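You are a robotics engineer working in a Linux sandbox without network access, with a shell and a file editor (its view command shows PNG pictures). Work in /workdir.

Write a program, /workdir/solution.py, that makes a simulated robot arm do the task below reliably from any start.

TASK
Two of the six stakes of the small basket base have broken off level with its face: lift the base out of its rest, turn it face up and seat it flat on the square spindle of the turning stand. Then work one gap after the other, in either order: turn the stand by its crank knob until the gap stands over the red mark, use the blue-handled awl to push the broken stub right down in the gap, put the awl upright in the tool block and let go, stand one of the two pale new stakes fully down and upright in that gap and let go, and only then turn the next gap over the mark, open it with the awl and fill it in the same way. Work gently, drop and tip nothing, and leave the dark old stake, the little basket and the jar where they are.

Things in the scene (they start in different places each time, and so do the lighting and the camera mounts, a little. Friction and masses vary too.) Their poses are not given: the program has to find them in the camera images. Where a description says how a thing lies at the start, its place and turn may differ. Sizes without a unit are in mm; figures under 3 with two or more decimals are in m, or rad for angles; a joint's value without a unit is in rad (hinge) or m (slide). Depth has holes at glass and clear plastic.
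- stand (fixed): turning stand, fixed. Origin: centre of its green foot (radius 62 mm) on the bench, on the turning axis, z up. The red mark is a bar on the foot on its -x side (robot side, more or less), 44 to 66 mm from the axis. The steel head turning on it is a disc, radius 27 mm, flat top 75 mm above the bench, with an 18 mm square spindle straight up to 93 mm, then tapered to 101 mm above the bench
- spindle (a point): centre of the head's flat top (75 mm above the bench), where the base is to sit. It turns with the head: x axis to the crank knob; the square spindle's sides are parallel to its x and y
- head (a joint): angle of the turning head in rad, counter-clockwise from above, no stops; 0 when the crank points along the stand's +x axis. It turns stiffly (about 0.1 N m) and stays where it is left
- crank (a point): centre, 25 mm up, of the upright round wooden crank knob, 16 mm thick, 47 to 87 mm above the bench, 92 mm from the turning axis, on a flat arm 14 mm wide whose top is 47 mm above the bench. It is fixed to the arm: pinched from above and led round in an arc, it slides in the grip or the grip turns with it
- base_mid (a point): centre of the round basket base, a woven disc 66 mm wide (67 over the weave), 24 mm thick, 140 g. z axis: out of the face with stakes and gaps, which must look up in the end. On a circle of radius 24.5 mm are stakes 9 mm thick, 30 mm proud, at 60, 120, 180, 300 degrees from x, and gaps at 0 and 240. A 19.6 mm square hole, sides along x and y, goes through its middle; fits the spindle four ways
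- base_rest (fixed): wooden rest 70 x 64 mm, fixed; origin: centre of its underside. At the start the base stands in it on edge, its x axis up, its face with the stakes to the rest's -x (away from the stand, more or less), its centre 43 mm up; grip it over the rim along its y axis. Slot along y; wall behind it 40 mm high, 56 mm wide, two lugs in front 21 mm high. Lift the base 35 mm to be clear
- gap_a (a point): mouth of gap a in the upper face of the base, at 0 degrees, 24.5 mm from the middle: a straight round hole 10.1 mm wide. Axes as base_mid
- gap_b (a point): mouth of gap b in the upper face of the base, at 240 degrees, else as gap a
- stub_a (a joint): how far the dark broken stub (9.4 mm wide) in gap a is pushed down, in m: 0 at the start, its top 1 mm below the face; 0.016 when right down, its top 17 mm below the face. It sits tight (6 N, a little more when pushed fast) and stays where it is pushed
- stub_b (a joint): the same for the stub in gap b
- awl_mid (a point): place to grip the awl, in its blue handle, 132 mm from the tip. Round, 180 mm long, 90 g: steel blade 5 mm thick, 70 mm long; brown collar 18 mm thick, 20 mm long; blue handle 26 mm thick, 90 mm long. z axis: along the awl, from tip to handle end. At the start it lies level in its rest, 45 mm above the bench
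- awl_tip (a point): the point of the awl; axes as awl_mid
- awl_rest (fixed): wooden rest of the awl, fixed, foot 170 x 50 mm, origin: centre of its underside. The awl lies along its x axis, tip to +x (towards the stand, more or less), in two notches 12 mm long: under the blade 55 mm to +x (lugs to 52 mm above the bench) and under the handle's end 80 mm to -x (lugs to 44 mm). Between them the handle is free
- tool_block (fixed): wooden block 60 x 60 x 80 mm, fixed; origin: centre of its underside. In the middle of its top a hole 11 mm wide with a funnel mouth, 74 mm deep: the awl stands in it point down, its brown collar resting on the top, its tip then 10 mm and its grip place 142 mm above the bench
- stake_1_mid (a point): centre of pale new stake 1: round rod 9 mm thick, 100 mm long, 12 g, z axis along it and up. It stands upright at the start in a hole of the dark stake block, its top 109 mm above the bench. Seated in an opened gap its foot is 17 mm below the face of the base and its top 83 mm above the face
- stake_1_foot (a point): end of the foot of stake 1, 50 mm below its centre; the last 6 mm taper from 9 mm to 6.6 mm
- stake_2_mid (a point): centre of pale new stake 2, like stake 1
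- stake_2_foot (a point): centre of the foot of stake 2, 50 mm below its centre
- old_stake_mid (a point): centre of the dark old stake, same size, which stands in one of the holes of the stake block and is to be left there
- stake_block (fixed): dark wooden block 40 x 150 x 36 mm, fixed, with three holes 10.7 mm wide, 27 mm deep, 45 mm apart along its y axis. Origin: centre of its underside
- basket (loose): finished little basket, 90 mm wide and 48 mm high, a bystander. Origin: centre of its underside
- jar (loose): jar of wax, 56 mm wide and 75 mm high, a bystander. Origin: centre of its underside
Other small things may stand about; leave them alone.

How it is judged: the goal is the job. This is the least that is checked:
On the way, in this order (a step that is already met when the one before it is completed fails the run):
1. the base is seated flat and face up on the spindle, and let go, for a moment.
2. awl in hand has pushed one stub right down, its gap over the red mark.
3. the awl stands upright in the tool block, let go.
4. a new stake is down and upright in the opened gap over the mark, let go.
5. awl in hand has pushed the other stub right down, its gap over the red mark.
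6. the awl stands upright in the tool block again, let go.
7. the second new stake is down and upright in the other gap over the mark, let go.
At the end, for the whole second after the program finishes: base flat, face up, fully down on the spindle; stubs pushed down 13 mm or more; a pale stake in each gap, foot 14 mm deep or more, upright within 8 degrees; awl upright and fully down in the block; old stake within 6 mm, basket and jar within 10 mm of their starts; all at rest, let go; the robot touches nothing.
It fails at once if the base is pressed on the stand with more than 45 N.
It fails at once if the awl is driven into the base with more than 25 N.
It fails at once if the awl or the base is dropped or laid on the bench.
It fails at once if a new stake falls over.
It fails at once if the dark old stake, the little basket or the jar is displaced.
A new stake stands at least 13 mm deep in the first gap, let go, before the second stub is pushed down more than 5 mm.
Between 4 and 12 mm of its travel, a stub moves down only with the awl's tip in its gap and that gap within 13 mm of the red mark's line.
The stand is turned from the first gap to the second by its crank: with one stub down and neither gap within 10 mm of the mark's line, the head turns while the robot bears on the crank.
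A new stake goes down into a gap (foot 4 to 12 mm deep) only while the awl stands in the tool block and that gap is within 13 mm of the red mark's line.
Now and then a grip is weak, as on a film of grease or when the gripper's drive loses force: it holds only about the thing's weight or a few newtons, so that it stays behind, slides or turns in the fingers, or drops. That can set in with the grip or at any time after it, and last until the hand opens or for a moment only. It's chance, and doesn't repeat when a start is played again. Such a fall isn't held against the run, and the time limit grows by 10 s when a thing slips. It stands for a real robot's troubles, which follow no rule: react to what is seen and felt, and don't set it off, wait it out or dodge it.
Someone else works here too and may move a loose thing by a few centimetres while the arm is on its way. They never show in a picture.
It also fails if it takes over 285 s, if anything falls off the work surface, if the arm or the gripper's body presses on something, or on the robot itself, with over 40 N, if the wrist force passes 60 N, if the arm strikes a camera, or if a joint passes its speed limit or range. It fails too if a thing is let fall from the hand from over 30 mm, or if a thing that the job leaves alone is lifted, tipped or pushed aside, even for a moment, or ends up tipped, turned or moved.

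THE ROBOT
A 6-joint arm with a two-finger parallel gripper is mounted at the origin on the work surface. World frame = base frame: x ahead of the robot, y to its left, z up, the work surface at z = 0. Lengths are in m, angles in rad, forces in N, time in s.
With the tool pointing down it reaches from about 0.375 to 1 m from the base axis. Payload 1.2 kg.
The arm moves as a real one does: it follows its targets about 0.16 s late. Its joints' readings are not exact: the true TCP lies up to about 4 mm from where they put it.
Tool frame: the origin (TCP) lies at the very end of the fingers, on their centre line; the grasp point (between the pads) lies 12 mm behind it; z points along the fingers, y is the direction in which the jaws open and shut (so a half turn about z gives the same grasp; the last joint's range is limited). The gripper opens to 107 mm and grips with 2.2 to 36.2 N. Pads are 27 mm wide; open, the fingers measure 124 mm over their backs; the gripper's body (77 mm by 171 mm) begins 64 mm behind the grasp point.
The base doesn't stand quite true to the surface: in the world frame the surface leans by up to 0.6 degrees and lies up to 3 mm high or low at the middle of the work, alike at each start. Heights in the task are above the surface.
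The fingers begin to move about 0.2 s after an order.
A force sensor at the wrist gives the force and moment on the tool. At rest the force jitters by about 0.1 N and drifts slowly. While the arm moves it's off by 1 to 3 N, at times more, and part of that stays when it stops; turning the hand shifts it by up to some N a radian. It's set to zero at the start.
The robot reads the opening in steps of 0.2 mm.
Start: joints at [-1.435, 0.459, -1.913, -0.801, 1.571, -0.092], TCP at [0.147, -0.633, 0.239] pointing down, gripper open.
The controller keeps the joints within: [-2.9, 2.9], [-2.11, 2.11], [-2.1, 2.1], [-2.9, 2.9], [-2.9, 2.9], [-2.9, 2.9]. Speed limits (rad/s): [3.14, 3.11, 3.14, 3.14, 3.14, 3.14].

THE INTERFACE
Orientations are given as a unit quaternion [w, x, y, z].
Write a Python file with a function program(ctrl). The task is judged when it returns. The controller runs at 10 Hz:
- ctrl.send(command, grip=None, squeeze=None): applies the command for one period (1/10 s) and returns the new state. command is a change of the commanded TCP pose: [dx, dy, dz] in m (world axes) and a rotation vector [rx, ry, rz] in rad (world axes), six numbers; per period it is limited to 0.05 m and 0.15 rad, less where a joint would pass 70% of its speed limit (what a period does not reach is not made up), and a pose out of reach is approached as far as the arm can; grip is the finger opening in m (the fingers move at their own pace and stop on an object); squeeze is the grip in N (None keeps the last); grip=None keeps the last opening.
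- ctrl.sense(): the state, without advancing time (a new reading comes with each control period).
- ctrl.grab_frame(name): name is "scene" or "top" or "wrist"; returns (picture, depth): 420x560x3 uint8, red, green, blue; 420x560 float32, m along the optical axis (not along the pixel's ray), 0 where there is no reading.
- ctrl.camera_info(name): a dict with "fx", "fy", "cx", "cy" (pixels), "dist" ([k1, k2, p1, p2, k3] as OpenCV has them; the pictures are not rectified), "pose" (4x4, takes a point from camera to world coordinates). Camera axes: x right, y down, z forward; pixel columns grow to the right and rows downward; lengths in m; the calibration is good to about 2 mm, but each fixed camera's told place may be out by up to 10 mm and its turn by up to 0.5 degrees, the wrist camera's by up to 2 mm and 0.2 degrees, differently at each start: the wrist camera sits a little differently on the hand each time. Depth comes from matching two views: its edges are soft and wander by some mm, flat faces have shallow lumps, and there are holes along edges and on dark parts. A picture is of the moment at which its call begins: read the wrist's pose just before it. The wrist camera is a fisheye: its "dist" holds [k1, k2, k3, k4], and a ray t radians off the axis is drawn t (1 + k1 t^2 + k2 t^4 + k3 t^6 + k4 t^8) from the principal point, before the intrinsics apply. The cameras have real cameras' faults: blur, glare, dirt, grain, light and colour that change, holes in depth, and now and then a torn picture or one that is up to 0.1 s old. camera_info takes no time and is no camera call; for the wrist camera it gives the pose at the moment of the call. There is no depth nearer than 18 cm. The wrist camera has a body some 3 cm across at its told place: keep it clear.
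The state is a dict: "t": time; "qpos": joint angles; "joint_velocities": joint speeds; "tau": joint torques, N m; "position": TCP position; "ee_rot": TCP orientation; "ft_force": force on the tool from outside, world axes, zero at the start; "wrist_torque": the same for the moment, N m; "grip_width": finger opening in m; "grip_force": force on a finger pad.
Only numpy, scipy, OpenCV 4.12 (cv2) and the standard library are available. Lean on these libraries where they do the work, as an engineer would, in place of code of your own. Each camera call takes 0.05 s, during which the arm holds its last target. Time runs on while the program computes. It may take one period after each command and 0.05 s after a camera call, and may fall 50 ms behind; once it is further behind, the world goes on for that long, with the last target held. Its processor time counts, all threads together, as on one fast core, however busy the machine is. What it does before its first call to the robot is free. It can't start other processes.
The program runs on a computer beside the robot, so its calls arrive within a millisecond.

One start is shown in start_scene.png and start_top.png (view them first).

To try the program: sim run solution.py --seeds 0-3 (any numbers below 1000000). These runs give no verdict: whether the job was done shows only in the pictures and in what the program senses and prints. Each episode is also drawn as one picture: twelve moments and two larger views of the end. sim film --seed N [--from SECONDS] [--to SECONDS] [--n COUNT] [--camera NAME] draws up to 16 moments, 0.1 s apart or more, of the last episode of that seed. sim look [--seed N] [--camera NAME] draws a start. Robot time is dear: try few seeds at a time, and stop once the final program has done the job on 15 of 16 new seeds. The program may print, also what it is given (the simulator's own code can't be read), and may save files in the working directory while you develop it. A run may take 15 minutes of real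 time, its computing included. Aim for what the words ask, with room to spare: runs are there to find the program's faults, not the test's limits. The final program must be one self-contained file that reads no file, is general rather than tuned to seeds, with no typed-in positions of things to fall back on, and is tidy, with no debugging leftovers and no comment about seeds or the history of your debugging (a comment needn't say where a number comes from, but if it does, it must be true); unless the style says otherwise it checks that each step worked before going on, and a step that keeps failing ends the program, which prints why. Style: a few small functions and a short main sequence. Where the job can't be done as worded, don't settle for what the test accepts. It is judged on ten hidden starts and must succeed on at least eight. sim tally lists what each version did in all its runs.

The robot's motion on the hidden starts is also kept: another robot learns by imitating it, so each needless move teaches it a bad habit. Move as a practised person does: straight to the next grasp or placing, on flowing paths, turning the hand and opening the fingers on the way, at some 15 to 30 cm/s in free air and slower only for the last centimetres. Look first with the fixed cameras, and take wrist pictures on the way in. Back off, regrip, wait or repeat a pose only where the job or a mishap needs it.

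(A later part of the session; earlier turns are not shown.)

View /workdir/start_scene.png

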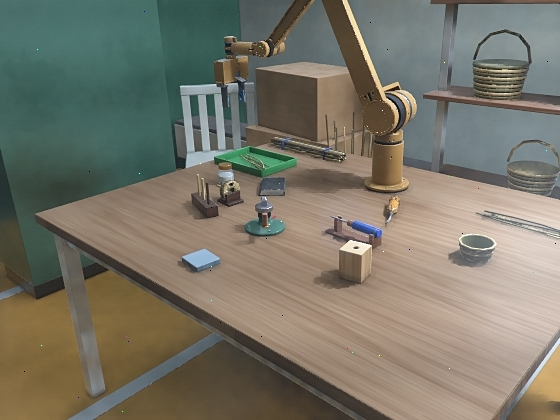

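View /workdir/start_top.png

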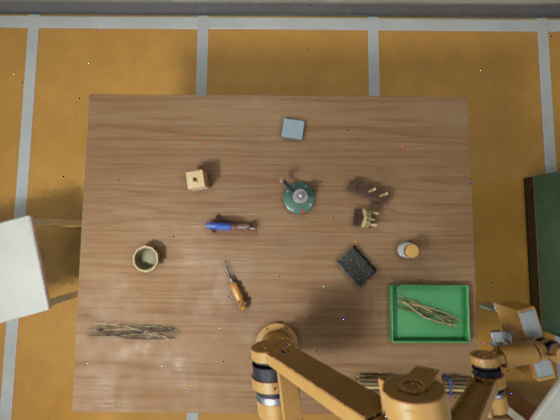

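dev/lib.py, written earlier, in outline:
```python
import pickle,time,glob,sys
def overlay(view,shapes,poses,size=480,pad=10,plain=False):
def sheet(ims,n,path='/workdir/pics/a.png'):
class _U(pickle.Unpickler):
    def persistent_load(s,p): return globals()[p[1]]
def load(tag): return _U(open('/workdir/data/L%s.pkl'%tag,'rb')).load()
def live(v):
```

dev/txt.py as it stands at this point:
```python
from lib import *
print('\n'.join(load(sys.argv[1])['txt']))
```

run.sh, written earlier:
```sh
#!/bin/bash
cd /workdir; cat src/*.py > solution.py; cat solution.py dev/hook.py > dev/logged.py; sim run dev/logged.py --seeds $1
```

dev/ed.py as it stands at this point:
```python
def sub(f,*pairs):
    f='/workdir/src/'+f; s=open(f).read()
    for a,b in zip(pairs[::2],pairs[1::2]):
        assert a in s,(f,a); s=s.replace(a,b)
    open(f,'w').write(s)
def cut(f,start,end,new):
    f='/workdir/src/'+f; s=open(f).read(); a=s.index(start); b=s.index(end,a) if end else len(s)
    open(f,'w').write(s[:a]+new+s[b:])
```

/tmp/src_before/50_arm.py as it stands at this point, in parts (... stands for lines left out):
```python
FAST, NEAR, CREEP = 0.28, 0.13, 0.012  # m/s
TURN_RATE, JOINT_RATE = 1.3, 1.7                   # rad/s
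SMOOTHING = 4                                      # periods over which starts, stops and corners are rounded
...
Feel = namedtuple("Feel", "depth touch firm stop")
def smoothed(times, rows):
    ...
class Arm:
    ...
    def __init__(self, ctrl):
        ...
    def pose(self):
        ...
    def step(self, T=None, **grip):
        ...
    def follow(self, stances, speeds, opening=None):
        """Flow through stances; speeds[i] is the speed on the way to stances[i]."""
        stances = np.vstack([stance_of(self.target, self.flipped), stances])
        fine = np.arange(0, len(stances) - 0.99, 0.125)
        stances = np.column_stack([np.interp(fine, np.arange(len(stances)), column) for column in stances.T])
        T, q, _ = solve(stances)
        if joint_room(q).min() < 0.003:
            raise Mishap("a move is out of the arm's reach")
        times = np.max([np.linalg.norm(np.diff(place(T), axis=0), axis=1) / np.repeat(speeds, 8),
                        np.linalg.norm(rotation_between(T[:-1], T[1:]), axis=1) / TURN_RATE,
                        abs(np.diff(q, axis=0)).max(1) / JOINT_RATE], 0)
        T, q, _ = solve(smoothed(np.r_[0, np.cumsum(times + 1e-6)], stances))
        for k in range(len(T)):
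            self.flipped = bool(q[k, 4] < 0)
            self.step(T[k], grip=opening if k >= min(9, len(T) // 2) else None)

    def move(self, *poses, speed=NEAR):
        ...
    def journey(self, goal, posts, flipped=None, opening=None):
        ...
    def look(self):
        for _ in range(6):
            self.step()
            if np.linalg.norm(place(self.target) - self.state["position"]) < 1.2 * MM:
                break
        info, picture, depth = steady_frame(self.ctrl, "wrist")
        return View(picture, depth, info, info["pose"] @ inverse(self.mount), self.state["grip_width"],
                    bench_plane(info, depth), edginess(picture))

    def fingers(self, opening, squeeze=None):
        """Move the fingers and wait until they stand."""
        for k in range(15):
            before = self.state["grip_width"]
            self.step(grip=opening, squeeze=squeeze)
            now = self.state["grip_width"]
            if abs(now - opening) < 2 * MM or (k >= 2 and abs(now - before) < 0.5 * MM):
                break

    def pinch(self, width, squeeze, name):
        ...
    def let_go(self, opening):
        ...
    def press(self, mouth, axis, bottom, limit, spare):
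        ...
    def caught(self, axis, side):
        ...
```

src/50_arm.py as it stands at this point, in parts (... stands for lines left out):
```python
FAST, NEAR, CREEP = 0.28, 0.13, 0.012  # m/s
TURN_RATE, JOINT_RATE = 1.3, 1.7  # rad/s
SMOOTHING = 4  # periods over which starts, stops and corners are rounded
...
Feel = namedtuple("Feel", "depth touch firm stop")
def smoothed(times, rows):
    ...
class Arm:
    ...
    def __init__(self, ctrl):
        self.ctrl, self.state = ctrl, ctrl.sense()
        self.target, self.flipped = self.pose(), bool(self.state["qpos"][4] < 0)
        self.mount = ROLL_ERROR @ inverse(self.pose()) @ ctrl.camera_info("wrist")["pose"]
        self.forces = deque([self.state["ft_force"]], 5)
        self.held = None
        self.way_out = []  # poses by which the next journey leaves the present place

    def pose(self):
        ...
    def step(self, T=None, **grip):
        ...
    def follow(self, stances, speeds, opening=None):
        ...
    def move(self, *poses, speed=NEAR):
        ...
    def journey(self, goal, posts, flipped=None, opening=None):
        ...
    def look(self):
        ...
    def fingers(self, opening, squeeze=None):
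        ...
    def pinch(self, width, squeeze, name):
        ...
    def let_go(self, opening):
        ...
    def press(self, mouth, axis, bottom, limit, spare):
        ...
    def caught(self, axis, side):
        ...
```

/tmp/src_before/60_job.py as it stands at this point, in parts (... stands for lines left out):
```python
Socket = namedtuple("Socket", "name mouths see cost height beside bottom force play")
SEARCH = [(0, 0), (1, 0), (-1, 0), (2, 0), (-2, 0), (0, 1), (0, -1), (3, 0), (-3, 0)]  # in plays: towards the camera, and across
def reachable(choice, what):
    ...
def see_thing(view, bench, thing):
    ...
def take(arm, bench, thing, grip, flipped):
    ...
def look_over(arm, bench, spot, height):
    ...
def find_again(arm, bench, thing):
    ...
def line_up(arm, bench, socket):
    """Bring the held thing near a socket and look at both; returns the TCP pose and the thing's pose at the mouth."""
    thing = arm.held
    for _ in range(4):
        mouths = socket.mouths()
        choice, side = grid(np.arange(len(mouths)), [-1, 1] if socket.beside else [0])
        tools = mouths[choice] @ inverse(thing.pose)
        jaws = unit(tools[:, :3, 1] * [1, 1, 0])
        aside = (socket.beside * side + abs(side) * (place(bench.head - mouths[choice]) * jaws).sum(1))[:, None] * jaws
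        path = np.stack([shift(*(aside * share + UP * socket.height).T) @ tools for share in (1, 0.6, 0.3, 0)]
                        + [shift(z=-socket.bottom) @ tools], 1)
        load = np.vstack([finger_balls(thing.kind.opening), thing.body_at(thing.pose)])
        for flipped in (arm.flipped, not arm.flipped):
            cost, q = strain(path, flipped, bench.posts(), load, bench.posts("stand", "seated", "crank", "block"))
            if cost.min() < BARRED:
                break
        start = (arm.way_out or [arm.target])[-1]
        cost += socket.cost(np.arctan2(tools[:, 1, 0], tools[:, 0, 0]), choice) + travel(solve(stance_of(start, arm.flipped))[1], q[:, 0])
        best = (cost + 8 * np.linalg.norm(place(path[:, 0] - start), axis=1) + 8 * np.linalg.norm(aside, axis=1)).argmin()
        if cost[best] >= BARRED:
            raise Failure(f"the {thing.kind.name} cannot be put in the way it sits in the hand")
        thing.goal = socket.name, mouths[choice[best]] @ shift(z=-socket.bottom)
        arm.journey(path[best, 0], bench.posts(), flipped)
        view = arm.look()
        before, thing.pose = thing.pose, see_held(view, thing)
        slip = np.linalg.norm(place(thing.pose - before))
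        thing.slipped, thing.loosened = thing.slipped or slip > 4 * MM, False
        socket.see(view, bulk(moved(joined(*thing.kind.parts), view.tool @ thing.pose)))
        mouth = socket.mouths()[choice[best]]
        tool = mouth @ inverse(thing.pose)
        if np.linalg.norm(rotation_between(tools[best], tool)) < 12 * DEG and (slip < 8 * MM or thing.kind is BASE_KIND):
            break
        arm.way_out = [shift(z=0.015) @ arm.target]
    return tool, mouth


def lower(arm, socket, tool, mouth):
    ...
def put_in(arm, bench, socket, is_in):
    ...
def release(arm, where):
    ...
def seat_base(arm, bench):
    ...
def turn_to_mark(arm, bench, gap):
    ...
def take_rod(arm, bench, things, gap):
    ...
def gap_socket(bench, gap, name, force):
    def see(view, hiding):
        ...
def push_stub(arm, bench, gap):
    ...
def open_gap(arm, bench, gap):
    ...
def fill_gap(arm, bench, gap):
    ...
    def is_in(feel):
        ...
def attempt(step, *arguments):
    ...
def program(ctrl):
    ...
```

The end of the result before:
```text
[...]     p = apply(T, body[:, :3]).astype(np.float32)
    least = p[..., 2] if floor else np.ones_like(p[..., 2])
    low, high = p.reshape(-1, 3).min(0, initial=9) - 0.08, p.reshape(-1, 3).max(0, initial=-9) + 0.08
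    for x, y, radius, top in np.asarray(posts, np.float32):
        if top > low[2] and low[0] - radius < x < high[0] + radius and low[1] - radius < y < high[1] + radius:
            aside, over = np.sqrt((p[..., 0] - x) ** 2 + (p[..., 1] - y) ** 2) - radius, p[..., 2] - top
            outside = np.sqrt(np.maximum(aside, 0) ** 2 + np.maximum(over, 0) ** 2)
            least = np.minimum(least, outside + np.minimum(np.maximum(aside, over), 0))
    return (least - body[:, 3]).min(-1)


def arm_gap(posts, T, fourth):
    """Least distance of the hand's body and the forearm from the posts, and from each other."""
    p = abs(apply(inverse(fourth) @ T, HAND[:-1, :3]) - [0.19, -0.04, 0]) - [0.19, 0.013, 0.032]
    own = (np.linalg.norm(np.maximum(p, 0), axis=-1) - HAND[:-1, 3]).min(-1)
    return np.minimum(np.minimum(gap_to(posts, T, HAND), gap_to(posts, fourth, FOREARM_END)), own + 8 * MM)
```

```bash
cd /workdir/dev && export OMP_NUM_THREADS=1 && cat > t_sync.py <<'E'
from lib import *
for f in sorted(glob.glob('/workdir/data/L[0-9]*.pkl')):
    d=load(f[-10:-4]); S=d['steps']; s0=S[0][2]
    c=s0['position'].copy(); R=Rotation.from_quat(s0['ee_rot'],scalar_first=True); out=[]; still=0; last=-9
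    big=[]
    for cmd,k,s in S:
        c=c+cmd[:3]; R=Rotation.from_rotvec(cmd[3:])*R
        if np.linalg.norm(cmd[:3])>.05 or np.linalg.norm(cmd[3:])>.15: big.append((round(s['t'],1),round(np.linalg.norm(cmd[:3]),3),round(np.linalg.norm(cmd[3:]),3)))
        still=still+1 if np.abs(cmd).max()<1e-9 else 0
        if still==3 and s['t']>last+3:
            last=s['t']; out.append('%.0f:%.1f/%.0f'%(s['t'],np.linalg.norm(c-s['position'])*1e3,(R*Rotation.from_quat(s['ee_rot'],scalar_first=True).inv()).magnitude()*1e3))
    print(f[-10:-4],*out,big,'vmax',np.max([abs(s['joint_velocities']) for _,_,s in S],0))
E
python t_sync.py
```

```text
056923 6:0.6/3 9:1.2/5 13:0.2/4 16:0.5/3 21:1.2/4 25:0.4/3 34:1.3/4 37:0.4/4 42:0.7/3 47:0.4/3 51:0.5/3 56:1.7/3 67:1.2/3 70:0.3/3 73:1.2/3 77:1.1/4 81:0.4/3 [] vmax [0.78 0.58 0.78 1.29 1.07 1.07]
117446 4:1.0/5 8:1.7/2 12:0.5/3 17:0.5/3 23:1.1/6 33:2.1/4 36:0.6/3 40:0.5/3 46:0.3/3 50:0.5/3 53:0.5/3 59:0.3/3 62:0.4/3 66:1.0/4 70:0.4/2 75:1.7/3 80:0.2/3 84:0.6/3 87:0.6/3 93:0.3/3 [] vmax [0.87 0.73 1.04 1.39 1.3  1.38]
173386 4:1.0/5 8:1.6/3 12:0.5/3 17:0.6/3 24:1.0/6 34:1.4/4 38:0.2/3 42:0.5/3 47:0.3/3 53:0.5/3 57:0.4/3 65:1.3/4 69:0.3/3 73:0.5/3 79:0.2/3 [] vmax [0.71 0.52 0.95 1.02 1.33 1.4 ]
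224507 5:0.6/3 11:0.2/3 14:0.5/3 19:2.1/2 28:1.3/3 32:0.4/3 36:0.6/3 41:0.3/3 44:0.5/3 50:0.8/4 59:1.3/4 62:0.2/3 66:0.5/3 72:0.3/3 [] vmax [0.7  0.41 1.11 1.56 0.99 1.53]
258853 6:0.8/3 12:0.7/3 16:0.6/3 20:1.2/3 30:1.2/4 34:0.4/4 37:1.0/2 41:1.0/3 48:1.2/4 53:0.4/3 57:0.5/3 61:1.1/5 65:0.7/3 74:0.4/3 78:1.0/3 81:1.0/3 85:0.4/3 [] vmax [0.89 0.52 0.72 1.3  1.21 1.17]
278906 4:1.1/5 9:1.7/2 12:0.1/3 16:0.5/3 20:1.8/2 24:1.2/6 30:1.3/4 34:0.2/3 37:0.9/1 41:1.2/4 49:0.2/3 52:0.4/3 58:1.1/4 67:1.3/4 71:0.2/3 76:0.6/3 79:0.7/3 84:0.4/3 [] vmax [0.46 0.49 0.59 0.89 0.55 1.53]
370498 4:1.2/5 8:1.8/2 12:0.2/3 15:0.5/3 19:0.4/3 22:1.5/1 31:1.5/3 35:0.4/3 39:0.7/3 45:0.4/3 49:1.7/4 53:0.3/2 57:0.7/3 64:1.7/3 69:0.3/3 73:0.6/3 79:0.4/3 [] vmax [0.67 0.47 0.84 1.28 1.11 1.45]
405936 6:0.7/3 10:1.2/5 14:0.6/4 18:0.6/3 21:1.2/3 31:1.5/4 35:0.3/3 40:0.7/3 45:1.2/5 53:0.5/4 57:0.5/3 62:1.6/3 65:0.6/3 71:1.4/3 75:0.2/3 79:0.6/3 86:0.3/3 [] vmax [0.69 0.59 1.11 1.23 1.24 1.4 ]
436655 7:0.7/3 13:0.4/3 17:0.6/3 21:1.7/4 30:1.5/3 34:0.3/3 38:0.6/3 41:0.6/3 46:0.3/3 50:0.5/3 54:1.4/5 58:1.0/3 63:1.8/4 67:0.4/3 71:0.7/3 77:0.3/3 [] vmax [0.76 0.62 0.85 1.29 1.11 1.11]
453566 4:1.2/5 8:1.1/3 11:0.3/3 15:0.4/3 21:1.6/2 25:0.9/5 31:1.3/4 35:0.4/3 39:0.9/2 42:1.1/4 46:0.5/3 50:2.9/47 54:2.0/48 59:2.7/47 68:3.3/48 73:1.9/45 76:2.8/48 80:2.7/48 85:2.5/46 [] vmax [0.61 0.48 0.95 1.41 1.15 1.45]
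490118 7:0.6/3 13:0.6/3 17:0.5/3 22:1.1/4 31:1.4/4 36:0.4/4 39:0.6/3 45:0.4/3 48:1.6/4 52:0.4/4 56:0.6/3 63:1.4/4 67:0.3/3 71:0.6/3 77:0.4/3 [] vmax [0.84 0.62 1.12 1.28 1.05 1.42]
655346 4:1.1/5 9:1.5/2 12:0.2/3 16:0.4/3 20:1.6/2 24:1.1/6 30:1.8/4 34:0.3/3 38:0.8/3 43:0.2/3 46:0.4/3 51:1.7/4 55:0.4/2 61:1.8/4 65:0.2/3 69:0.6/3 75:0.3/3 [] vmax [0.48 0.54 0.71 0.68 0.51 1.64]
682869 3:1.2/5 8:1.9/4 12:0.4/4 15:0.5/3 22:2.1/2 32:1.3/4 35:0.4/3 40:0.7/3 45:0.4/3 51:0.6/3 54:0.7/3 62:1.3/4 65:0.3/3 72:1.1/4 75:0.2/3 86:1.2/4 90:0.4/3 94:0.7/3 100:0.5/3 [] vmax [0.66 0.5  0.7  0.92 1.04 1.48]
701771 4:1.4/4 9:1.1/2 12:0.4/2 16:0.3/3 20:1.7/2 25:1.0/5 30:1.3/4 34:0.4/2 38:0.7/2 42:1.1/4 46:0.5/2 49:0.4/3 54:1.6/4 64:1.2/4 68:0.4/2 72:0.8/2 76:1.1/4 81:0.8/3 [] vmax [0.49 0.6  0.75 0.96 0.62 1.59]
747571 4:1.2/5 8:1.5/3 12:0.2/3 16:0.3/3 24:1.4/4 28:0.3/3 32:0.7/3 38:0.4/3 41:0.5/3 46:1.9/6 56:1.3/4 60:0.2/3 63:0.8/3 69:0.3/3 [] vmax [0.71 0.42 0.55 0.92 0.84 1.38]
877125 5:1.3/10 10:1.9/10 15:1.5/10 19:1.1/10 24:0.9/10 32:2.3/9 36:1.2/10 39:1.5/10 43:1.7/11 49:1.3/9 54:0.8/10 59:1.4/8 64:1.1/10 69:1.0/10 75:1.3/10 78:1.1/10 83:2.0/10 87:0.8/9 92:2.5/11 96:1.1/9 100:1.2/10 107:1.1/9 [] vmax [0.77 0.58 0.96 1.34 1.17 1.41]
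942579 3:1.0/6 9:1.4/3 12:0.2/3 16:0.5/3 21:1.9/3 30:1.2/4 34:0.2/3 38:0.6/3 41:0.5/3 47:0.2/3 50:0.5/3 55:1.0/4 59:0.8/2 65:1.3/4 69:0.1/3 73:0.6/3 78:0.3/3 [] vmax [0.53 0.51 0.56 0.84 0.81 1.62]
983200 4:1.3/4 8:1.4/2 12:0.3/3 15:0.4/3 19:1.7/1 29:1.4/4 33:0.3/3 37:0.7/3 41:1.1/4 48:0.6/3 51:1.2/5 68:0.8/2 71:1.9/3 75:0.8/3 79:0.3/3 86:1.5/3 91:0.3/3 94:0.6/3 100:0.5/3 [] vmax [0.46 0.52 0.69 1.12 1.45 1.59]
```

```bash
cd /workdir/dev && export OMP_NUM_THREADS=1 && python txt.py 453566 | head -60; python - <<'E'
from lib import *
d=load('453566'); S=d['steps']; s0=S[0][2]
c=s0['position'].copy(); R=Rotation.from_quat(s0['ee_rot'],scalar_first=True)
for cmd,k,s in S:
    c=c+cmd[:3]; R=Rotation.from_rotvec(cmd[3:])*R
    if 45.5<s['t']<50.5: print('%.1f'%s['t'],(cmd*1e3).round(0),((c-s['position'])*1e3).round(1),((R*Rotation.from_quat(s['ee_rot'],scalar_first=True).inv()).as_rotvec()*1e3).round(0),s['qpos'],s['joint_velocities'])
E
```

```text
3.9   see_stand [-7.31 -6.85  0.02 39.37  0.    0.    0.  ] [0.87 0.   0.  ]
3.9   see_base_in_rest [-9.15 -6.72 -0.15 30.18  0.59  0.03 -3.13 -5.43 -1.24] [0.58 0.72 0.83]
3.9   see_base_in_rest [-7.31 -6.85  0.02 39.37  0.    0.    0.  ] [0.87 0.   0.  ]
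8.1   see_held [-0.74  2.88  0.12 -4.37  1.   -0.12] [0.74 0.86]
8.1   see_held [-1.06  2.86  0.16 -4.59  1.37  0.23] [0.74 0.86]
8.1   see_stand [ -0.76   0.44  -0.01 -22.51   0.     0.     0.  ] [0.76 0.   0.  ]
11.0 press base:26.0/25.9(8,19N)
14.0   see_stand [-2.02 -2.03 -0.12 10.81  0.04  0.06 -1.69] [0.71 0.81 0.  ]
20.9   see_awl_in_rest [-10.08 -11.03   0.07  23.83] [0.93 0.84 0.74]
25.0   see_held [-0.05  1.98 -0.09 -0.62 -0.06 -0.  ] [0.95 0.81 0.85]
25.0   see_held [ -0.55   1.91  -0.04 -72.95  -0.07   0.36] [0.95 0.78 0.82]
25.0   see_stand [ -0.82   1.15  -0.17 -22.46  -0.2    0.25  -1.92] [0.74 0.85 0.  ]
28.4 press awl:18.0/0.9(1,14N)
31.3   see_held [-0.05  0.06  0.29 -0.2   0.61 -1.33] [0.94 0.86 0.8 ]
31.3   see_held [-0.41  0.02  0.23 -3.55  0.14 -1.11] [0.95 0.85 0.82]
31.3   see_block [ -8.51 -13.03   0.21  31.8 ] [0.78 0.  ]
35.0 press awl:69.4/69.4(1,10N)
39.0   see_stake_in_rack [-7.46 -1.74 -0.19 47.33 -0.54  1.25] [0.71 0.92 0.89 0.92]
42.3   see_held [-0.1   2.4  -0.69  1.66 -0.77  0.09] [0.88 0.93 0.81]
42.3   see_held [-0.37  2.37 -0.4   1.5  -0.59  0.3 ] [0.89 0.93 0.81]
42.3   see_stand [-0.8  -0.27 -0.14  2.05  0.09  0.21  0.12] [0.8  0.84 0.  ]
45.9 press stake:24.2/24.0(1,9N)
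50.6   see_stand [ 3.25  2.19  0.08 11.77 -0.05 -0.11  8.86] [0.68 0.74 0.  ]
57.4   see_awl_in_block [-2.91  2.52  0.04 -1.65  1.88  0.61 -1.77  0.94] [0.88 0.   0.96 0.86]
61.8   see_held [-0.02  0.38  0.39  0.18  5.24 -3.22] [0.97 0.74 0.68]
61.8   see_held [ -0.38   0.9    0.63   2.19   5.89 -14.51] [0.97 0.84 0.74]
61.8   see_stand [ -1.98  -0.53  -0.06 -26.21  -0.11  -0.17  -3.36] [0.74 0.87 0.  ]
65.6 press awl:18.4/0.8(2,14N)
68.5   see_held [-0.06  0.69  0.09  1.37  6.03 -3.71] [0.98 0.84 0.82]
68.5   see_held [ -0.37   0.86   0.25  71.26   5.16 -10.78] [0.98 0.86 0.85]
68.5   see_block [ 0.26 -0.    0.08 -4.56] [0.88 0.  ]
72.1 press awl:69.5/69.5(2,11N)
76.3   see_stake_in_rack [ 2.1   2.93 -0.27 -7.62 -1.95 -2.88] [0.8  0.85 0.82]
80.1   see_held [ 0.05  0.59  0.8  -1.7   1.6  -0.18] [0.83 0.58 0.94]
80.1   see_held [ 0.09  0.6   0.82 -2.75  1.61 -0.84] [0.83 0.58 0.86]
80.1   see_stand [ 0.62  0.36 -0.06  1.79 -0.1  -0.06 35.74] [0.73 0.85 0.  ]
82.1 press stake:-0.2/-0.4(1,8N)
85.7   see_held [-0.01  0.35 -0.03 -4.55  2.1  -0.3 ] [0.86 0.65 0.96]
85.7   see_held [-0.07  0.35 -0.02 -5.92  2.06 -1.22] [0.87 0.64 0.96]
85.7   see_stand [ 0.69 -0.44 -0.11 -1.38 -0.18 -0.05  2.69] [0.65 0.88 0.  ]
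87.9 press stake:0.2/-0.2(1,11N)
91.8 press stake:0.3/-0.2(1,11N)
95.7 press stake:0.1/-0.2(1,9N)
99.6 press stake:0.1/-0.3(0,9N)
103.6 press stake:0.0/-0.2(1,10N)
107.5 press stake:0.1/-0.2(1,8N)
111.4 press stake:0.4/0.2(1,9N)
115.2 press stake:-0.1/-0.3(1,8N)
119.2 press stake:0.0/-0.2(0,10N)
121.1 Stopped: the new stake does not go in
45.5 [-0.  0. -1.  0.  0.  0.] [-0.   0.2 -2. ] [1. 1. 3.] [-0.14  0.57 -1.92 -0.65  1.55 -0.13] [-0.    0.02 -0.01 -0.03 -0.    0.  ]
45.6 [-0.  0. -1.  0.  0.  0.] [ 0.   0.2 -1.9] [1. 1. 3.] [-0.14  0.57 -1.92 -0.66  1.55 -0.13] [-0.    0.02 -0.01 -0.03 -0.    0.  ]
45.7 [-0.  0. -1.  0.  0.  0.] [ 0.   0.2 -1.9] [1. 1. 3.] [-0.14  0.57 -1.92 -0.66  1.55 -0.13] [ 0.    0.02 -0.01 -0.03  0.    0.  ]
45.8 [-0.  0. -1.  0.  0.  0.] [-0.   0.2 -1.9] [1. 1. 3.] [-0.14  0.58 -1.93 -0.66  1.55 -0.13] [ 0.    0.01 -0.   -0.04  0.   -0.  ]
45.9 [-0.  0. -0.  0.  0.  0.] [-0.8  0.3 -1.9] [1. 4. 2.] [-0.14  0.58 -1.93 -0.67  1.55 -0.13] [ 0.    0.    0.   -0.02  0.    0.  ]
46.0 [ 1. -0.  2. -0. -4.  0.] [-0.2  0.1  0.1] [1. 1. 2.] [-0.14  0.58 -1.93 -0.67  1.55 -0.13] [-0.  0. -0. -0.  0. -0.]
46.1 [0. 0. 0. 0. 0. 0.] [-0.2  0.1  0. ] [1. 1. 2.] [-0.14  0.58 -1.93 -0.67  1.55 -0.13] [-0. -0.  0. -0.  0.  0.]
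46.2 [0. 0. 0. 0. 0. 0.] [ 0.2 -0.   0.4] [1. 0. 2.] [-0.14  0.58 -1.93 -0.67  1.55 -0.13] [-0.  0. -0. -0. -0.  0.]
46.3 [0. 0. 0. 0. 0. 0.] [0.2 0.  0.4] [1. 0. 3.] [-0.14  0.58 -1.93 -0.67  1.55 -0.13] [ 0. -0. -0. -0. -0.  0.]
46.4 [ 1. -0.  3. -0. -0.  0.] [ 1.3 -0.1  3.6] [ 1. -1.  2.] [-0.14  0.58 -1.93 -0.67  1.55 -0.13] [ 0.   -0.    0.    0.04  0.    0.  ]
46.5 [ 2. -0.  6. -0. -0.  0.] [ 3.  -0.2  8.6] [ 0. -3.  3.] [-0.14  0.58 -1.92 -0.66  1.55 -0.13] [-0.   -0.04  0.05  0.1   0.   -0.  ]
46.6 [ 3. -0.  9. -0. -0.  0.] [ 3.9 -0.1 12.9] [ 1. -2.  3.] [-0.14  0.57 -1.92 -0.65  1.55 -0.13] [-0.   -0.09  0.1   0.18  0.    0.  ]
46.7 [ 3. -0. 12. -0. -0.  0.] [ 4.8  0.1 16.9] [ 1. -1.  2.] [-0.14  0.56 -1.9  -0.63  1.55 -0.13] [ 0.   -0.12  0.15  0.26 -0.    0.01]
46.8 [ 3. -0. 12.  0.  0. -0.] [ 4.9  0.1 18.1] [1. 0. 3.] [-0.14  0.55 -1.89 -0.6   1.55 -0.13] [ 0.   -0.14  0.19  0.32  0.    0.  ]
46.9 [  3.   1.  10. -20.  23.   6.] [ 4.2  0.9 15.5] [-18.  23.   8.] [-0.14  0.53 -1.87 -0.56  1.55 -0.13] [ 0.03 -0.12  0.24  0.42 -0.08  0.04]
47.0 [  2.   1.   7. -42.  46.  13.] [ 3.3  2.2 11.4] [-45.  54.  17.] [-0.13  0.52 -1.84 -0.51  1.53 -0.12] [ 0.09 -0.05  0.35  0.61 -0.24  0.11]
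47.1 [  1.   2.   4. -65.  66.  23.] [2.2 3.6 6.3] [-78.  86.  31.] [-0.12  0.52 -1.8  -0.44  1.5  -0.1 ] [ 0.18  0.04  0.46  0.82 -0.45  0.19]
47.2 [  0.   3.   0. -90.  83.  38.] [1.  4.8 0.5] [-114.  116.   51.] [-0.1   0.53 -1.75 -0.35  1.44 -0.08] [ 0.26  0.17  0.55  1.   -0.66  0.28]
47.3 [  0.   3.  -0. -93.  77.  46.] [ 0.5  5.1 -2.1] [-132.  121.   67.] [-0.07  0.55 -1.69 -0.24  1.37 -0.05] [ 0.32  0.28  0.58  1.08 -0.81  0.35]
47.4 [  0.   3.  -1. -94.  71.  54.] [ 0.6  4.9 -2.9] [-138.  115.   80.] [-0.03  0.59 -1.63 -0.13  1.28 -0.01] [ 0.34  0.33  0.54  1.05 -0.86  0.37]
47.5 [  0.   3.  -1. -93.  65.  62.] [ 0.8  4.8 -3.2] [-139.  106.   93.] [-0.    0.62 -1.58 -0.03  1.2   0.03] [ 0.33  0.33  0.47  0.99 -0.88  0.38]
47.6 [  0.   3.  -2. -91.  60.  70.] [ 1.   4.7 -3.5] [-138.   98.  105.] [ 0.03  0.65 -1.54  0.06  1.11  0.06] [ 0.32  0.33  0.39  0.92 -0.89  0.38]
47.7 [  0.   3.  -2. -88.  55.  78.] [ 1.2  4.8 -3.8] [-134.   90.  116.] [ 0.06  0.68 -1.5   0.15  1.02  0.1 ] [ 0.31  0.31  0.3   0.85 -0.9   0.38]
47.8 [  0.   3.  -2. -84.  51.  85.] [ 1.3  4.9 -4.1] [-128.   84.  127.] [ 0.09  0.71 -1.48  0.23  0.93  0.14] [ 0.3   0.29  0.21  0.78 -0.9   0.39]
47.9 [  0.   3.  -2. -78.  47.  92.] [ 1.4  5.  -4.5] [-120.   78.  137.] [ 0.12  0.74 -1.46  0.31  0.84  0.18] [ 0.28  0.26  0.12  0.73 -0.91  0.39]
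48.0 [  0.   3.  -2. -72.  45.  98.] [ 1.4  5.1 -4.9] [-111.   75.  147.] [ 0.15  0.76 -1.45  0.38  0.75  0.22] [ 0.26  0.22  0.03  0.69 -0.92  0.39]
48.1 [  0.   3.  -3. -64.  44. 104.] [ 1.   5.2 -5.5] [-100.   73.  155.] [ 0.18  0.79 -1.45  0.45  0.65  0.26] [ 0.24  0.19 -0.04  0.65 -0.94  0.4 ]
48.2 [  0.   3.  -3. -55.  44. 109.] [ 0.7  5.3 -6.1] [-87.  73. 163.] [ 0.2   0.8  -1.46  0.51  0.56  0.3 ] [ 0.22  0.15 -0.13  0.64 -0.95  0.4 ]
48.3 [  0.   3.  -3. -44.  46. 113.] [ 0.6  5.4 -6.6] [-72.  74. 169.] [ 0.22  0.81 -1.48  0.58  0.46  0.34] [ 0.2   0.11 -0.19  0.63 -0.97  0.41]
48.4 [  0.   3.  -3. -33.  48. 115.] [ 0.5  5.6 -7.2] [-55.  78. 174.] [ 0.24  0.82 -1.5   0.64  0.36  0.38] [ 0.17  0.07 -0.23  0.65 -1.    0.42]
48.5 [  0.   3.  -4. -19.  53. 116.] [ 0.3  5.7 -7.8] [-36.  83. 176.] [ 0.26  0.83 -1.53  0.71  0.26  0.43] [ 0.14  0.03 -0.27  0.68 -1.03  0.42]
48.6 [  0.   3.  -4.  -5.  58. 115.] [ 0.7  5.9 -9.1] [-14.  94. 179.] [ 0.27  0.83 -1.55  0.79  0.16  0.48] [ 0.1   0.07 -0.05  1.22 -0.91  0.85]
48.7 [  0.   3.  -4.  11.  64. 111.] [  0.1   6.5 -10.3] [ 12. 112. 193.] [ 0.28  0.84 -1.54  0.92  0.08  0.57] [ 0.06  0.11 -0.05  0.92 -0.92  0.55]
48.8 [  0.   3.  -5.  27.  71. 103.] [-0.7  7.1 -8.1] [ 35. 126. 195.] [ 0.28  0.84 -1.57  0.98 -0.02  0.6 ] [ 0.04 -0.1  -0.31  0.66 -1.04  0.29]
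48.9 [ 0.  4. -5. 43. 78. 92.] [ -0.4   7.5 -10.3] [ 62. 138. 184.] [ 0.28  0.83 -1.59  1.07 -0.13  0.64] [-0.   -0.08 -0.11  1.04 -1.11  0.49]
49.0 [ 0.  4. -5. 58. 84. 77.] [ -1.1   6.9 -11.3] [ 87. 148. 164.] [ 0.28  0.83 -1.59  1.18 -0.24  0.7 ] [-0.04 -0.05 -0.    1.2  -1.14  0.53]
49.1 [ 0.  4. -5. 71. 88. 60.] [ -0.9   6.7 -11.1] [110. 153. 140.] [ 0.27  0.82 -1.59  1.31 -0.36  0.75] [-0.09 -0.03  0.11  1.29 -1.15  0.52]
49.2 [ 0.  3. -6. 81. 91. 42.] [ -1.1   6.5 -11.1] [129. 155. 113.] [ 0.26  0.82 -1.57  1.44 -0.47  0.8 ] [-0.13  0.    0.24  1.36 -1.14  0.51]
49.3 [ 0.  3. -6. 87. 92. 23.] [ -1.5   6.2 -11.9] [143. 157.  86.] [ 0.25  0.82 -1.54  1.58 -0.59  0.86] [-0.17  0.04  0.37  1.39 -1.12  0.49]
49.4 [ 0.  3. -6. 91. 91.  6.] [ -1.6   6.  -12.4] [154. 155.  59.] [ 0.23  0.83 -1.5   1.72 -0.7   0.9 ] [-0.19  0.12  0.48  1.41 -1.1   0.47]
49.5 [ 0.  3. -6. 93. 90. -9.] [ -1.6   5.8 -12.4] [161. 150.  34.] [ 0.21  0.85 -1.45  1.86 -0.8   0.95] [-0.22  0.2   0.57  1.39 -1.06  0.45]
49.6 [  0.   3.  -6.  92.  88. -22.] [ -1.5   5.6 -12.7] [165. 144.  11.] [ 0.19  0.87 -1.38  1.99 -0.91  1.  ] [-0.24  0.27  0.65  1.35 -1.03  0.43]
49.7 [  0.   3.  -7.  91.  86. -34.] [ -1.4   5.5 -13.4] [167. 137.  -9.] [ 0.16  0.9  -1.32  2.13 -1.01  1.04] [-0.24  0.34  0.7   1.3  -0.99  0.41]
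49.8 [  0.   2.  -5.  67.  64. -32.] [ -1.3   4.9 -12. ] [148. 112. -17.] [ 0.14  0.94 -1.25  2.25 -1.11  1.08] [-0.24  0.38  0.68  1.14 -0.88  0.36]
49.9 [  0.   1.  -4.  44.  42. -24.] [-1.1  4.3 -9.5] [119.  79. -11.] [ 0.12  0.97 -1.18  2.35 -1.18  1.11] [-0.19  0.34  0.55  0.87 -0.68  0.28]
50.0 [  0.   1.  -2.  22.  21. -13.] [-0.9  3.5 -6.3] [87. 44.  2.] [ 0.1   1.   -1.14  2.43 -1.24  1.13] [-0.13  0.25  0.38  0.58 -0.46  0.19]
50.1 [0. 0. 0. 0. 0. 0.] [-0.7  2.6 -3.1] [54. 10. 20.] [ 0.09  1.02 -1.11  2.47 -1.28  1.15] [-0.07  0.13  0.19  0.28 -0.23  0.09]
50.2 [0. 0. 0. 0. 0. 0.] [-0.3  2.  -2.1] [40. -3. 27.] [ 0.09  1.03 -1.1   2.49 -1.29  1.15] [-0.02  0.03  0.05  0.1  -0.08  0.03]
50.3 [0. 0. 0. 0. 0. 0.] [-0.1  1.4 -2.6] [36. -7. 29.] [ 0.09  1.03 -1.09  2.49 -1.3   1.15] [-0.    0.    0.02  0.03 -0.03  0.01]
50.4 [0. 0. 0. 0. 0. 0.] [-0.1  1.2 -2.8] [34. -8. 30.] [ 0.09  1.03 -1.09  2.5  -1.3   1.16] [-0.    0.    0.01  0.01 -0.01  0.  ]
```

```bash
cd /workdir/dev && export OMP_NUM_THREADS=1 && cat > t_cross.py <<'E'
from lib import *
for f in sorted(glob.glob('/workdir/data/L[0-9]*.pkl')):
    d=load(f[-10:-4]); S=d['steps']; s0=S[0][2]
    c=s0['position'].copy(); R=Rotation.from_quat(s0['ee_rot'],scalar_first=True); Y=[]
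    for cmd,k,s in S:
        c=c+cmd[:3]; R=Rotation.from_rotvec(cmd[3:])*R; T=shift(*c); T[:3,:3]=R.as_matrix()
        Y.append(stance_of(T,False)[4]+np.pi/2)
    Y=np.array(Y); q=np.array([s['qpos'] for _,_,s in S]); v=np.array([s['joint_velocities'] for _,_,s in S])
    for i in np.nonzero(np.diff(np.sign(q[:,4])))[0]:
        print(f[-10:-4],'t %.1f'%S[i][2]['t'],(Y[i-3:i+2]*1e3).round(0),'v4',v[i-3:i+3,3],'v6',v[i-3:i+3,5])
E
python t_cross.py
```

```text
056923 t 2.9 [150.  66.  20. 107. 196.] v4 [0.55 0.56 0.77 0.77 0.68 0.78] v6 [0.15 0.13 0.28 0.22 0.11 0.13]
117446 t 14.3 [186.  65.  61. 190. 321.] v4 [0.44 0.49 0.62 0.74 0.82 0.92] v6 [0.44 0.45 0.5  0.52 0.5  0.51]
173386 t 14.3 [211.  88.  40. 172. 305.] v4 [0.43 0.49 0.64 0.74 0.81 0.92] v6 [0.43 0.44 0.51 0.51 0.49 0.5 ]
258853 t 2.7 [129.  44.  42. 130. 220.] v4 [0.5  0.5  0.67 0.74 0.72 0.8 ] v6 [0.16 0.13 0.23 0.24 0.17 0.17]
370498 t 47.7 [236. 139.  39.  63. 167.] v4 [0.49 0.5  0.48 0.62 0.71 0.71] v6 [0.15 0.14 0.11 0.19 0.22 0.17]
405936 t 2.6 [195. 111.  25.  62. 150.] v4 [0.46 0.47 0.43 0.6  0.72 0.7 ] v6 [0.19 0.18 0.13 0.24 0.28 0.22]
436655 t 3.0 [189. 110.  29.  53. 136.] v4 [0.47 0.48 0.46 0.63 0.74 0.72] v6 [0.14 0.13 0.09 0.2  0.23 0.16]
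453566 t 48.7 [212. 107.   2. 113. 228.] v4 [0.65 0.68 1.22 0.92 0.66 1.04] v6 [0.42 0.42 0.85 0.55 0.29 0.49]
490118 t 2.8 [165.  76.  14. 105. 199.] v4 [0.52 0.53 0.8  0.75 0.61 0.75] v6 [0.19 0.18 0.37 0.28 0.12 0.16]
877125 t 2.7 [177.  91.   4.  86. 178.] v4 [ 0.47  0.48 -0.01  0.45  1.09  0.94] v6 [ 0.18  0.17 -0.23  0.1   0.52  0.36]
983200 t 43.5 [312. 189.  61.  72. 212.] v4 [0.48 0.45 0.44 0.53 0.6  0.66] v6 [0.7  0.72 0.72 0.8  0.84 0.84]
983200 t 69.6 [185.  65.  52. 166. 275.] v4 [-0.88 -0.78 -0.78 -0.71 -0.57 -0.53] v6 [-0.44 -0.41 -0.47 -0.46 -0.39 -0.38]
```

```bash
cd /workdir/dev && cat ed.py && python - <<'E'
import re
def sub(f,a,b):
    p='/workdir/src/'+f; s=open(p).read(); assert s.count(a)==1,(f,a,s.count(a)); open(p,'w').write(s.replace(a,b))
sub('50_arm.py','''        T, q, _ = solve(smoothed(np.r_[0, np.cumsum(times + 1e-6)], stances))
''','''        times = np.r_[0, np.cumsum(times + 1e-6)]
        for extra in range(6):  # step across a straight wrist: on it, the controller cuts the step short
            T, q, _ = solve(smoothed(times * (1 + extra * PERIOD / times[-1]), stances))
            if abs(q[:, 4]).min() > 0.025:
                break
''')
sub('50_arm.py','''        self.mount = ROLL_ERROR @ inverse(self.pose()) @ ctrl.camera_info("wrist")["pose"]
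''','''        self.mount = self.told_mount = ROLL_ERROR @ inverse(self.pose()) @ ctrl.camera_info("wrist")["pose"]
''')
sub('50_arm.py','''        for _ in range(6):
            self.step()
            if np.linalg.norm(place(self.target) - self.state["position"]) < 1.2 * MM:
                break
        info, picture, depth = steady_frame(self.ctrl, "wrist")
        tool = info["pose"] @ inverse(self.mount) @ ROLL_ERROR
        info = {**info, "pose": tool @ self.mount}
        return View(picture, depth, info, tool, self.state["grip_width"], bench_plane(info, depth), edginess(picture))
''','''        for _ in range(6):
            self.step()
            behind = np.linalg.norm(place(self.target) - self.state["position"])
            if behind < 1.2 * MM and np.linalg.norm(rotation_between(self.target, self.pose())) < 0.01:
                break
        else:  # a step was cut short on the way, and that is not made up
            self.target = self.pose()
        info, picture, depth = steady_frame(self.ctrl, "wrist")
        tool = info["pose"] @ inverse(self.told_mount) @ ROLL_ERROR
        info = {**info, "pose": tool @ self.mount}
        return View(picture, depth, info, tool, self.state["grip_width"], bench_plane(info, depth), edginess(picture))

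    def centre_camera(self, view):
        """Correct the wrist camera's place, and a view, by how far off the jaws' middle the held base appears."""
        back = shift(y=-place(self.held.pose)[1])
        self.mount, self.held.pose = back @ self.mount, back @ self.held.pose
        return view._replace(info={**view.info, "pose": view.tool @ self.mount})
''')
sub('60_job.py','''        slip = np.linalg.norm(place(thing.pose - before))
''','''        if thing is bench.base:
            view = arm.centre_camera(view)
        slip = np.linalg.norm(place(thing.pose - before))
''')
E
cd /workdir; grep -n "mount" src/*.py; ls dev/inject.json; dev/run.sh 105; cd dev; OMP_NUM_THREADS=1 python t_sync.py | grep 453566;  OMP_NUM_THREADS=1 python t_cross.py | grep 453566; OMP_NUM_THREADS=1 python txt.py 453566
```

```text
def sub(f,*pairs):
    f='/workdir/src/'+f; s=open(f).read()
    for a,b in zip(pairs[::2],pairs[1::2]):
        assert a in s,(f,a); s=s.replace(a,b)
    open(f,'w').write(s)
def cut(f,start,end,new):
    f='/workdir/src/'+f; s=open(f).read(); a=s.index(start); b=s.index(end,a) if end else len(s)
    open(f,'w').write(s[:a]+new+s[b:])
src/50_arm.py:27:        self.mount = self.told_mount = ROLL_ERROR @ inverse(self.pose()) @ ctrl.camera_info("wrist")["pose"]
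src/50_arm.py:105:        tool = info["pose"] @ inverse(self.told_mount) @ ROLL_ERROR
src/50_arm.py:106:        info = {**info, "pose": tool @ self.mount}
src/50_arm.py:112:        self.mount, self.held.pose = back @ self.mount, back @ self.held.pose
src/50_arm.py:113:        return view._replace(info={**view.info, "pose": view.tool @ self.mount})
src/60_job.py:67:    x, y, _ = (spot - place(hand @ arm.mount @ shift(z=0.2))).T
seed 105: ran (83.34 s, 1.44 s of it while the program computed)
  peaks (forces smoothed over 0.04 s; joint_speed as a share of its limit): {'wrist_N': 16.74, 'joint_speed': 0.46}
  printed:
    81.8 Both gaps are filled.
    base:25.8/25.8(6,15N) awl:18.3/1.0(1,14N) awl:69.6/69.5(1,10N) stake:17.4/17.3(1,10N) awl:18.9/1.8(1,16N) awl:69.8/69.7(1,9N) stake:17.2/17.1(1,10N) moved:5(h47),2(h85),29(h82),5(h90)
    LOG 453566 weak 0
seed 105 drawn, picture: /workdir/pics/film_103_105.png
1 run
453566 4:1.2/5 8:1.1/3 11:0.3/3 15:0.5/3 21:1.6/2 25:0.9/6 31:1.3/4 35:0.4/3 39:0.9/2 42:1.1/4 46:0.4/3 51:0.4/3 56:1.0/4 66:1.2/4 71:0.2/3 74:1.1/3 77:1.1/4 81:0.4/3 [] vmax [0.61 0.46 0.93 1.41 1.15 1.44]
453566 t 48.2 [177.  71.  39. 151. 266.] v4 [0.68 0.71 0.87 0.95 0.98 1.1 ] v6 [0.51 0.51 0.6  0.6  0.56 0.57]
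3.9   see_stand [-7.29 -6.85  0.02 37.95  0.    0.    0.  ] [0.86 0.   0.  ]
3.9   see_base_in_rest [-9.13 -6.69 -0.16 29.13  0.59  0.05 -3.17 -5.69 -1.  ] [0.58 0.71 0.83]
3.9   see_base_in_rest [-7.29 -6.85  0.02 37.95  0.    0.    0.  ] [0.86 0.   0.  ]
8.0   see_held [-1.12  2.8   0.29 -3.95  3.14 -1.42] [0.78 0.88]
8.0   see_held [-1.54  2.74  0.33 -2.41  3.22 -2.62] [0.77 0.87]
8.0   see_stand [ -3.27   1.36   0.01 -21.92   0.     0.     0.  ] [0.75 0.   0.  ]
10.9 press base:25.8/25.8(6,15N)
13.9   see_stand [ 0.9  -0.27  0.01 12.12  0.02 -0.01  3.73] [0.76 0.85 0.  ]
20.8   see_awl_in_rest [ -7.54 -11.21   0.08  21.95] [0.92 0.86 0.75]
24.9   see_held [-0.08  0.19 -0.43  0.57  1.61 -3.55] [0.96 0.89 0.81]
24.9   see_held [ -0.43   0.17  -0.19 -66.73   0.42  -4.76] [0.96 0.91 0.79]
24.9   see_stand [-1.23  1.01 -0.24  0.31 -0.1   0.22 -7.34] [0.72 0.85 0.  ]
28.4 press awl:18.3/1.0(1,14N)
31.3   see_held [-0.09 -0.03  0.33  1.52  0.39 -0.86] [0.84 0.87 0.81]
31.3   see_held [-0.54 -0.14  0.6   4.27  0.11 -0.95] [0.85 0.86 0.78]
31.3   see_block [-10.61 -11.04   0.22  33.18] [0.8 0. ]
34.9 press awl:69.6/69.5(1,10N)
38.9   see_stake_in_rack [-6.95  0.84 -0.2  43.61  0.24  0.51] [0.79 0.93 0.89 0.91]
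42.1   see_held [ 0.04  0.05  0.29 -0.83 -0.53  0.14] [0.93 0.97 0.74]
42.1   see_held [ 0.11  0.07  0.18 -1.21 -0.42  0.46] [0.93 0.97 0.74]
42.1   see_stand [-0.41 -0.22 -0.21  0.75  0.21  0.28 -0.18] [0.81 0.79 0.  ]
45.4 press stake:17.4/17.3(1,10N)
49.7   see_stand [ 0.48 -1.65  0.05 11.13  0.   -0.03  1.54] [0.61 0.78 0.  ]
56.2   see_awl_in_block [ 0.58 -1.72  0.02  5.34  1.43  1.71 -0.83  2.27] [0.83 0.   0.98 0.84]
60.3   see_held [-0.04 -0.17  0.24  2.59  0.93 -0.52] [0.98 0.92 0.84]
60.3   see_held [-0.11 -0.1   0.34  3.28  1.03 -2.24] [0.98 0.91 0.85]
60.3   see_stand [ 0.19 -1.7  -0.16 -7.53 -0.17  0.03  6.56] [0.73 0.87 0.  ]
63.9 press awl:18.9/1.8(1,16N)
66.7   see_held [-0.05  0.32  0.03  0.49  2.48 -1.38] [0.98 0.93 0.85]
66.7   see_held [ -0.47   0.24 -17.19  71.47   1.68  -3.14] [0.98 0.93 0.91]
66.7   see_block [ 0.16 -0.07  0.02  1.29] [0.84 0.  ]
70.2 press awl:69.8/69.7(1,9N)
74.1   see_stake_in_rack [ 0.43 -2.16 -0.26 -3.62 -2.03 -3.23] [0.79 0.85 0.81]
77.4   see_held [-0.03  0.03  0.15  1.36 -0.05  0.02] [0.8  0.84 0.94]
77.4   see_held [-0.11  0.01  0.32  1.85  0.02  0.04] [0.8  0.87 0.94]
77.4   see_stand [-0.29  0.33 -0.07  7.87 -0.18  0.04 -6.  ] [0.69 0.8  0.  ]
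80.5 press stake:17.2/17.1(1,10N)
81.8 Both gaps are filled.
ls: cannot access 'dev/inject.json': No such file or directory
```

View /workdir/pics/film_103_105.png

```bash
cd /workdir/dev && export OMP_NUM_THREADS=1 && python - <<'E'
from lib import *
d=load('453566'); print(len(d['top']))
a,b=d['top'][0][1],d['top'][-1][1]
cv2.imwrite('/workdir/pics/a.png',np.hstack([a,b,cv2.absdiff(a,b)])[...,::-1])
E
cd ..; md5sum solution.py; awk 'length>120' solution.py | wc -l
```

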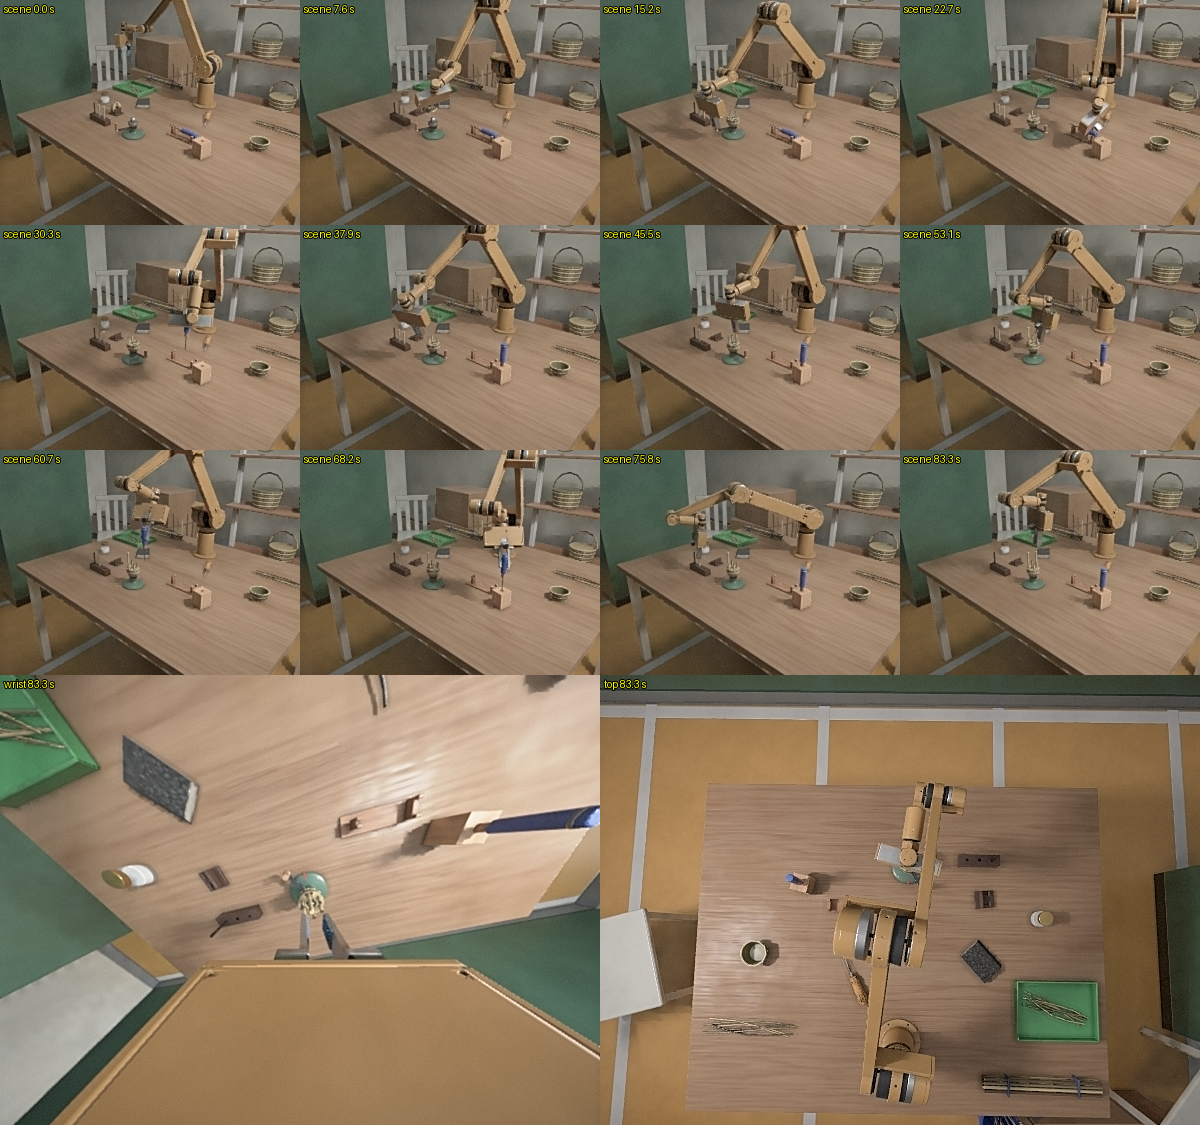

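```text
3
f39b2c172e3ff84a517a79a2df1bf373  solution.py
0
```

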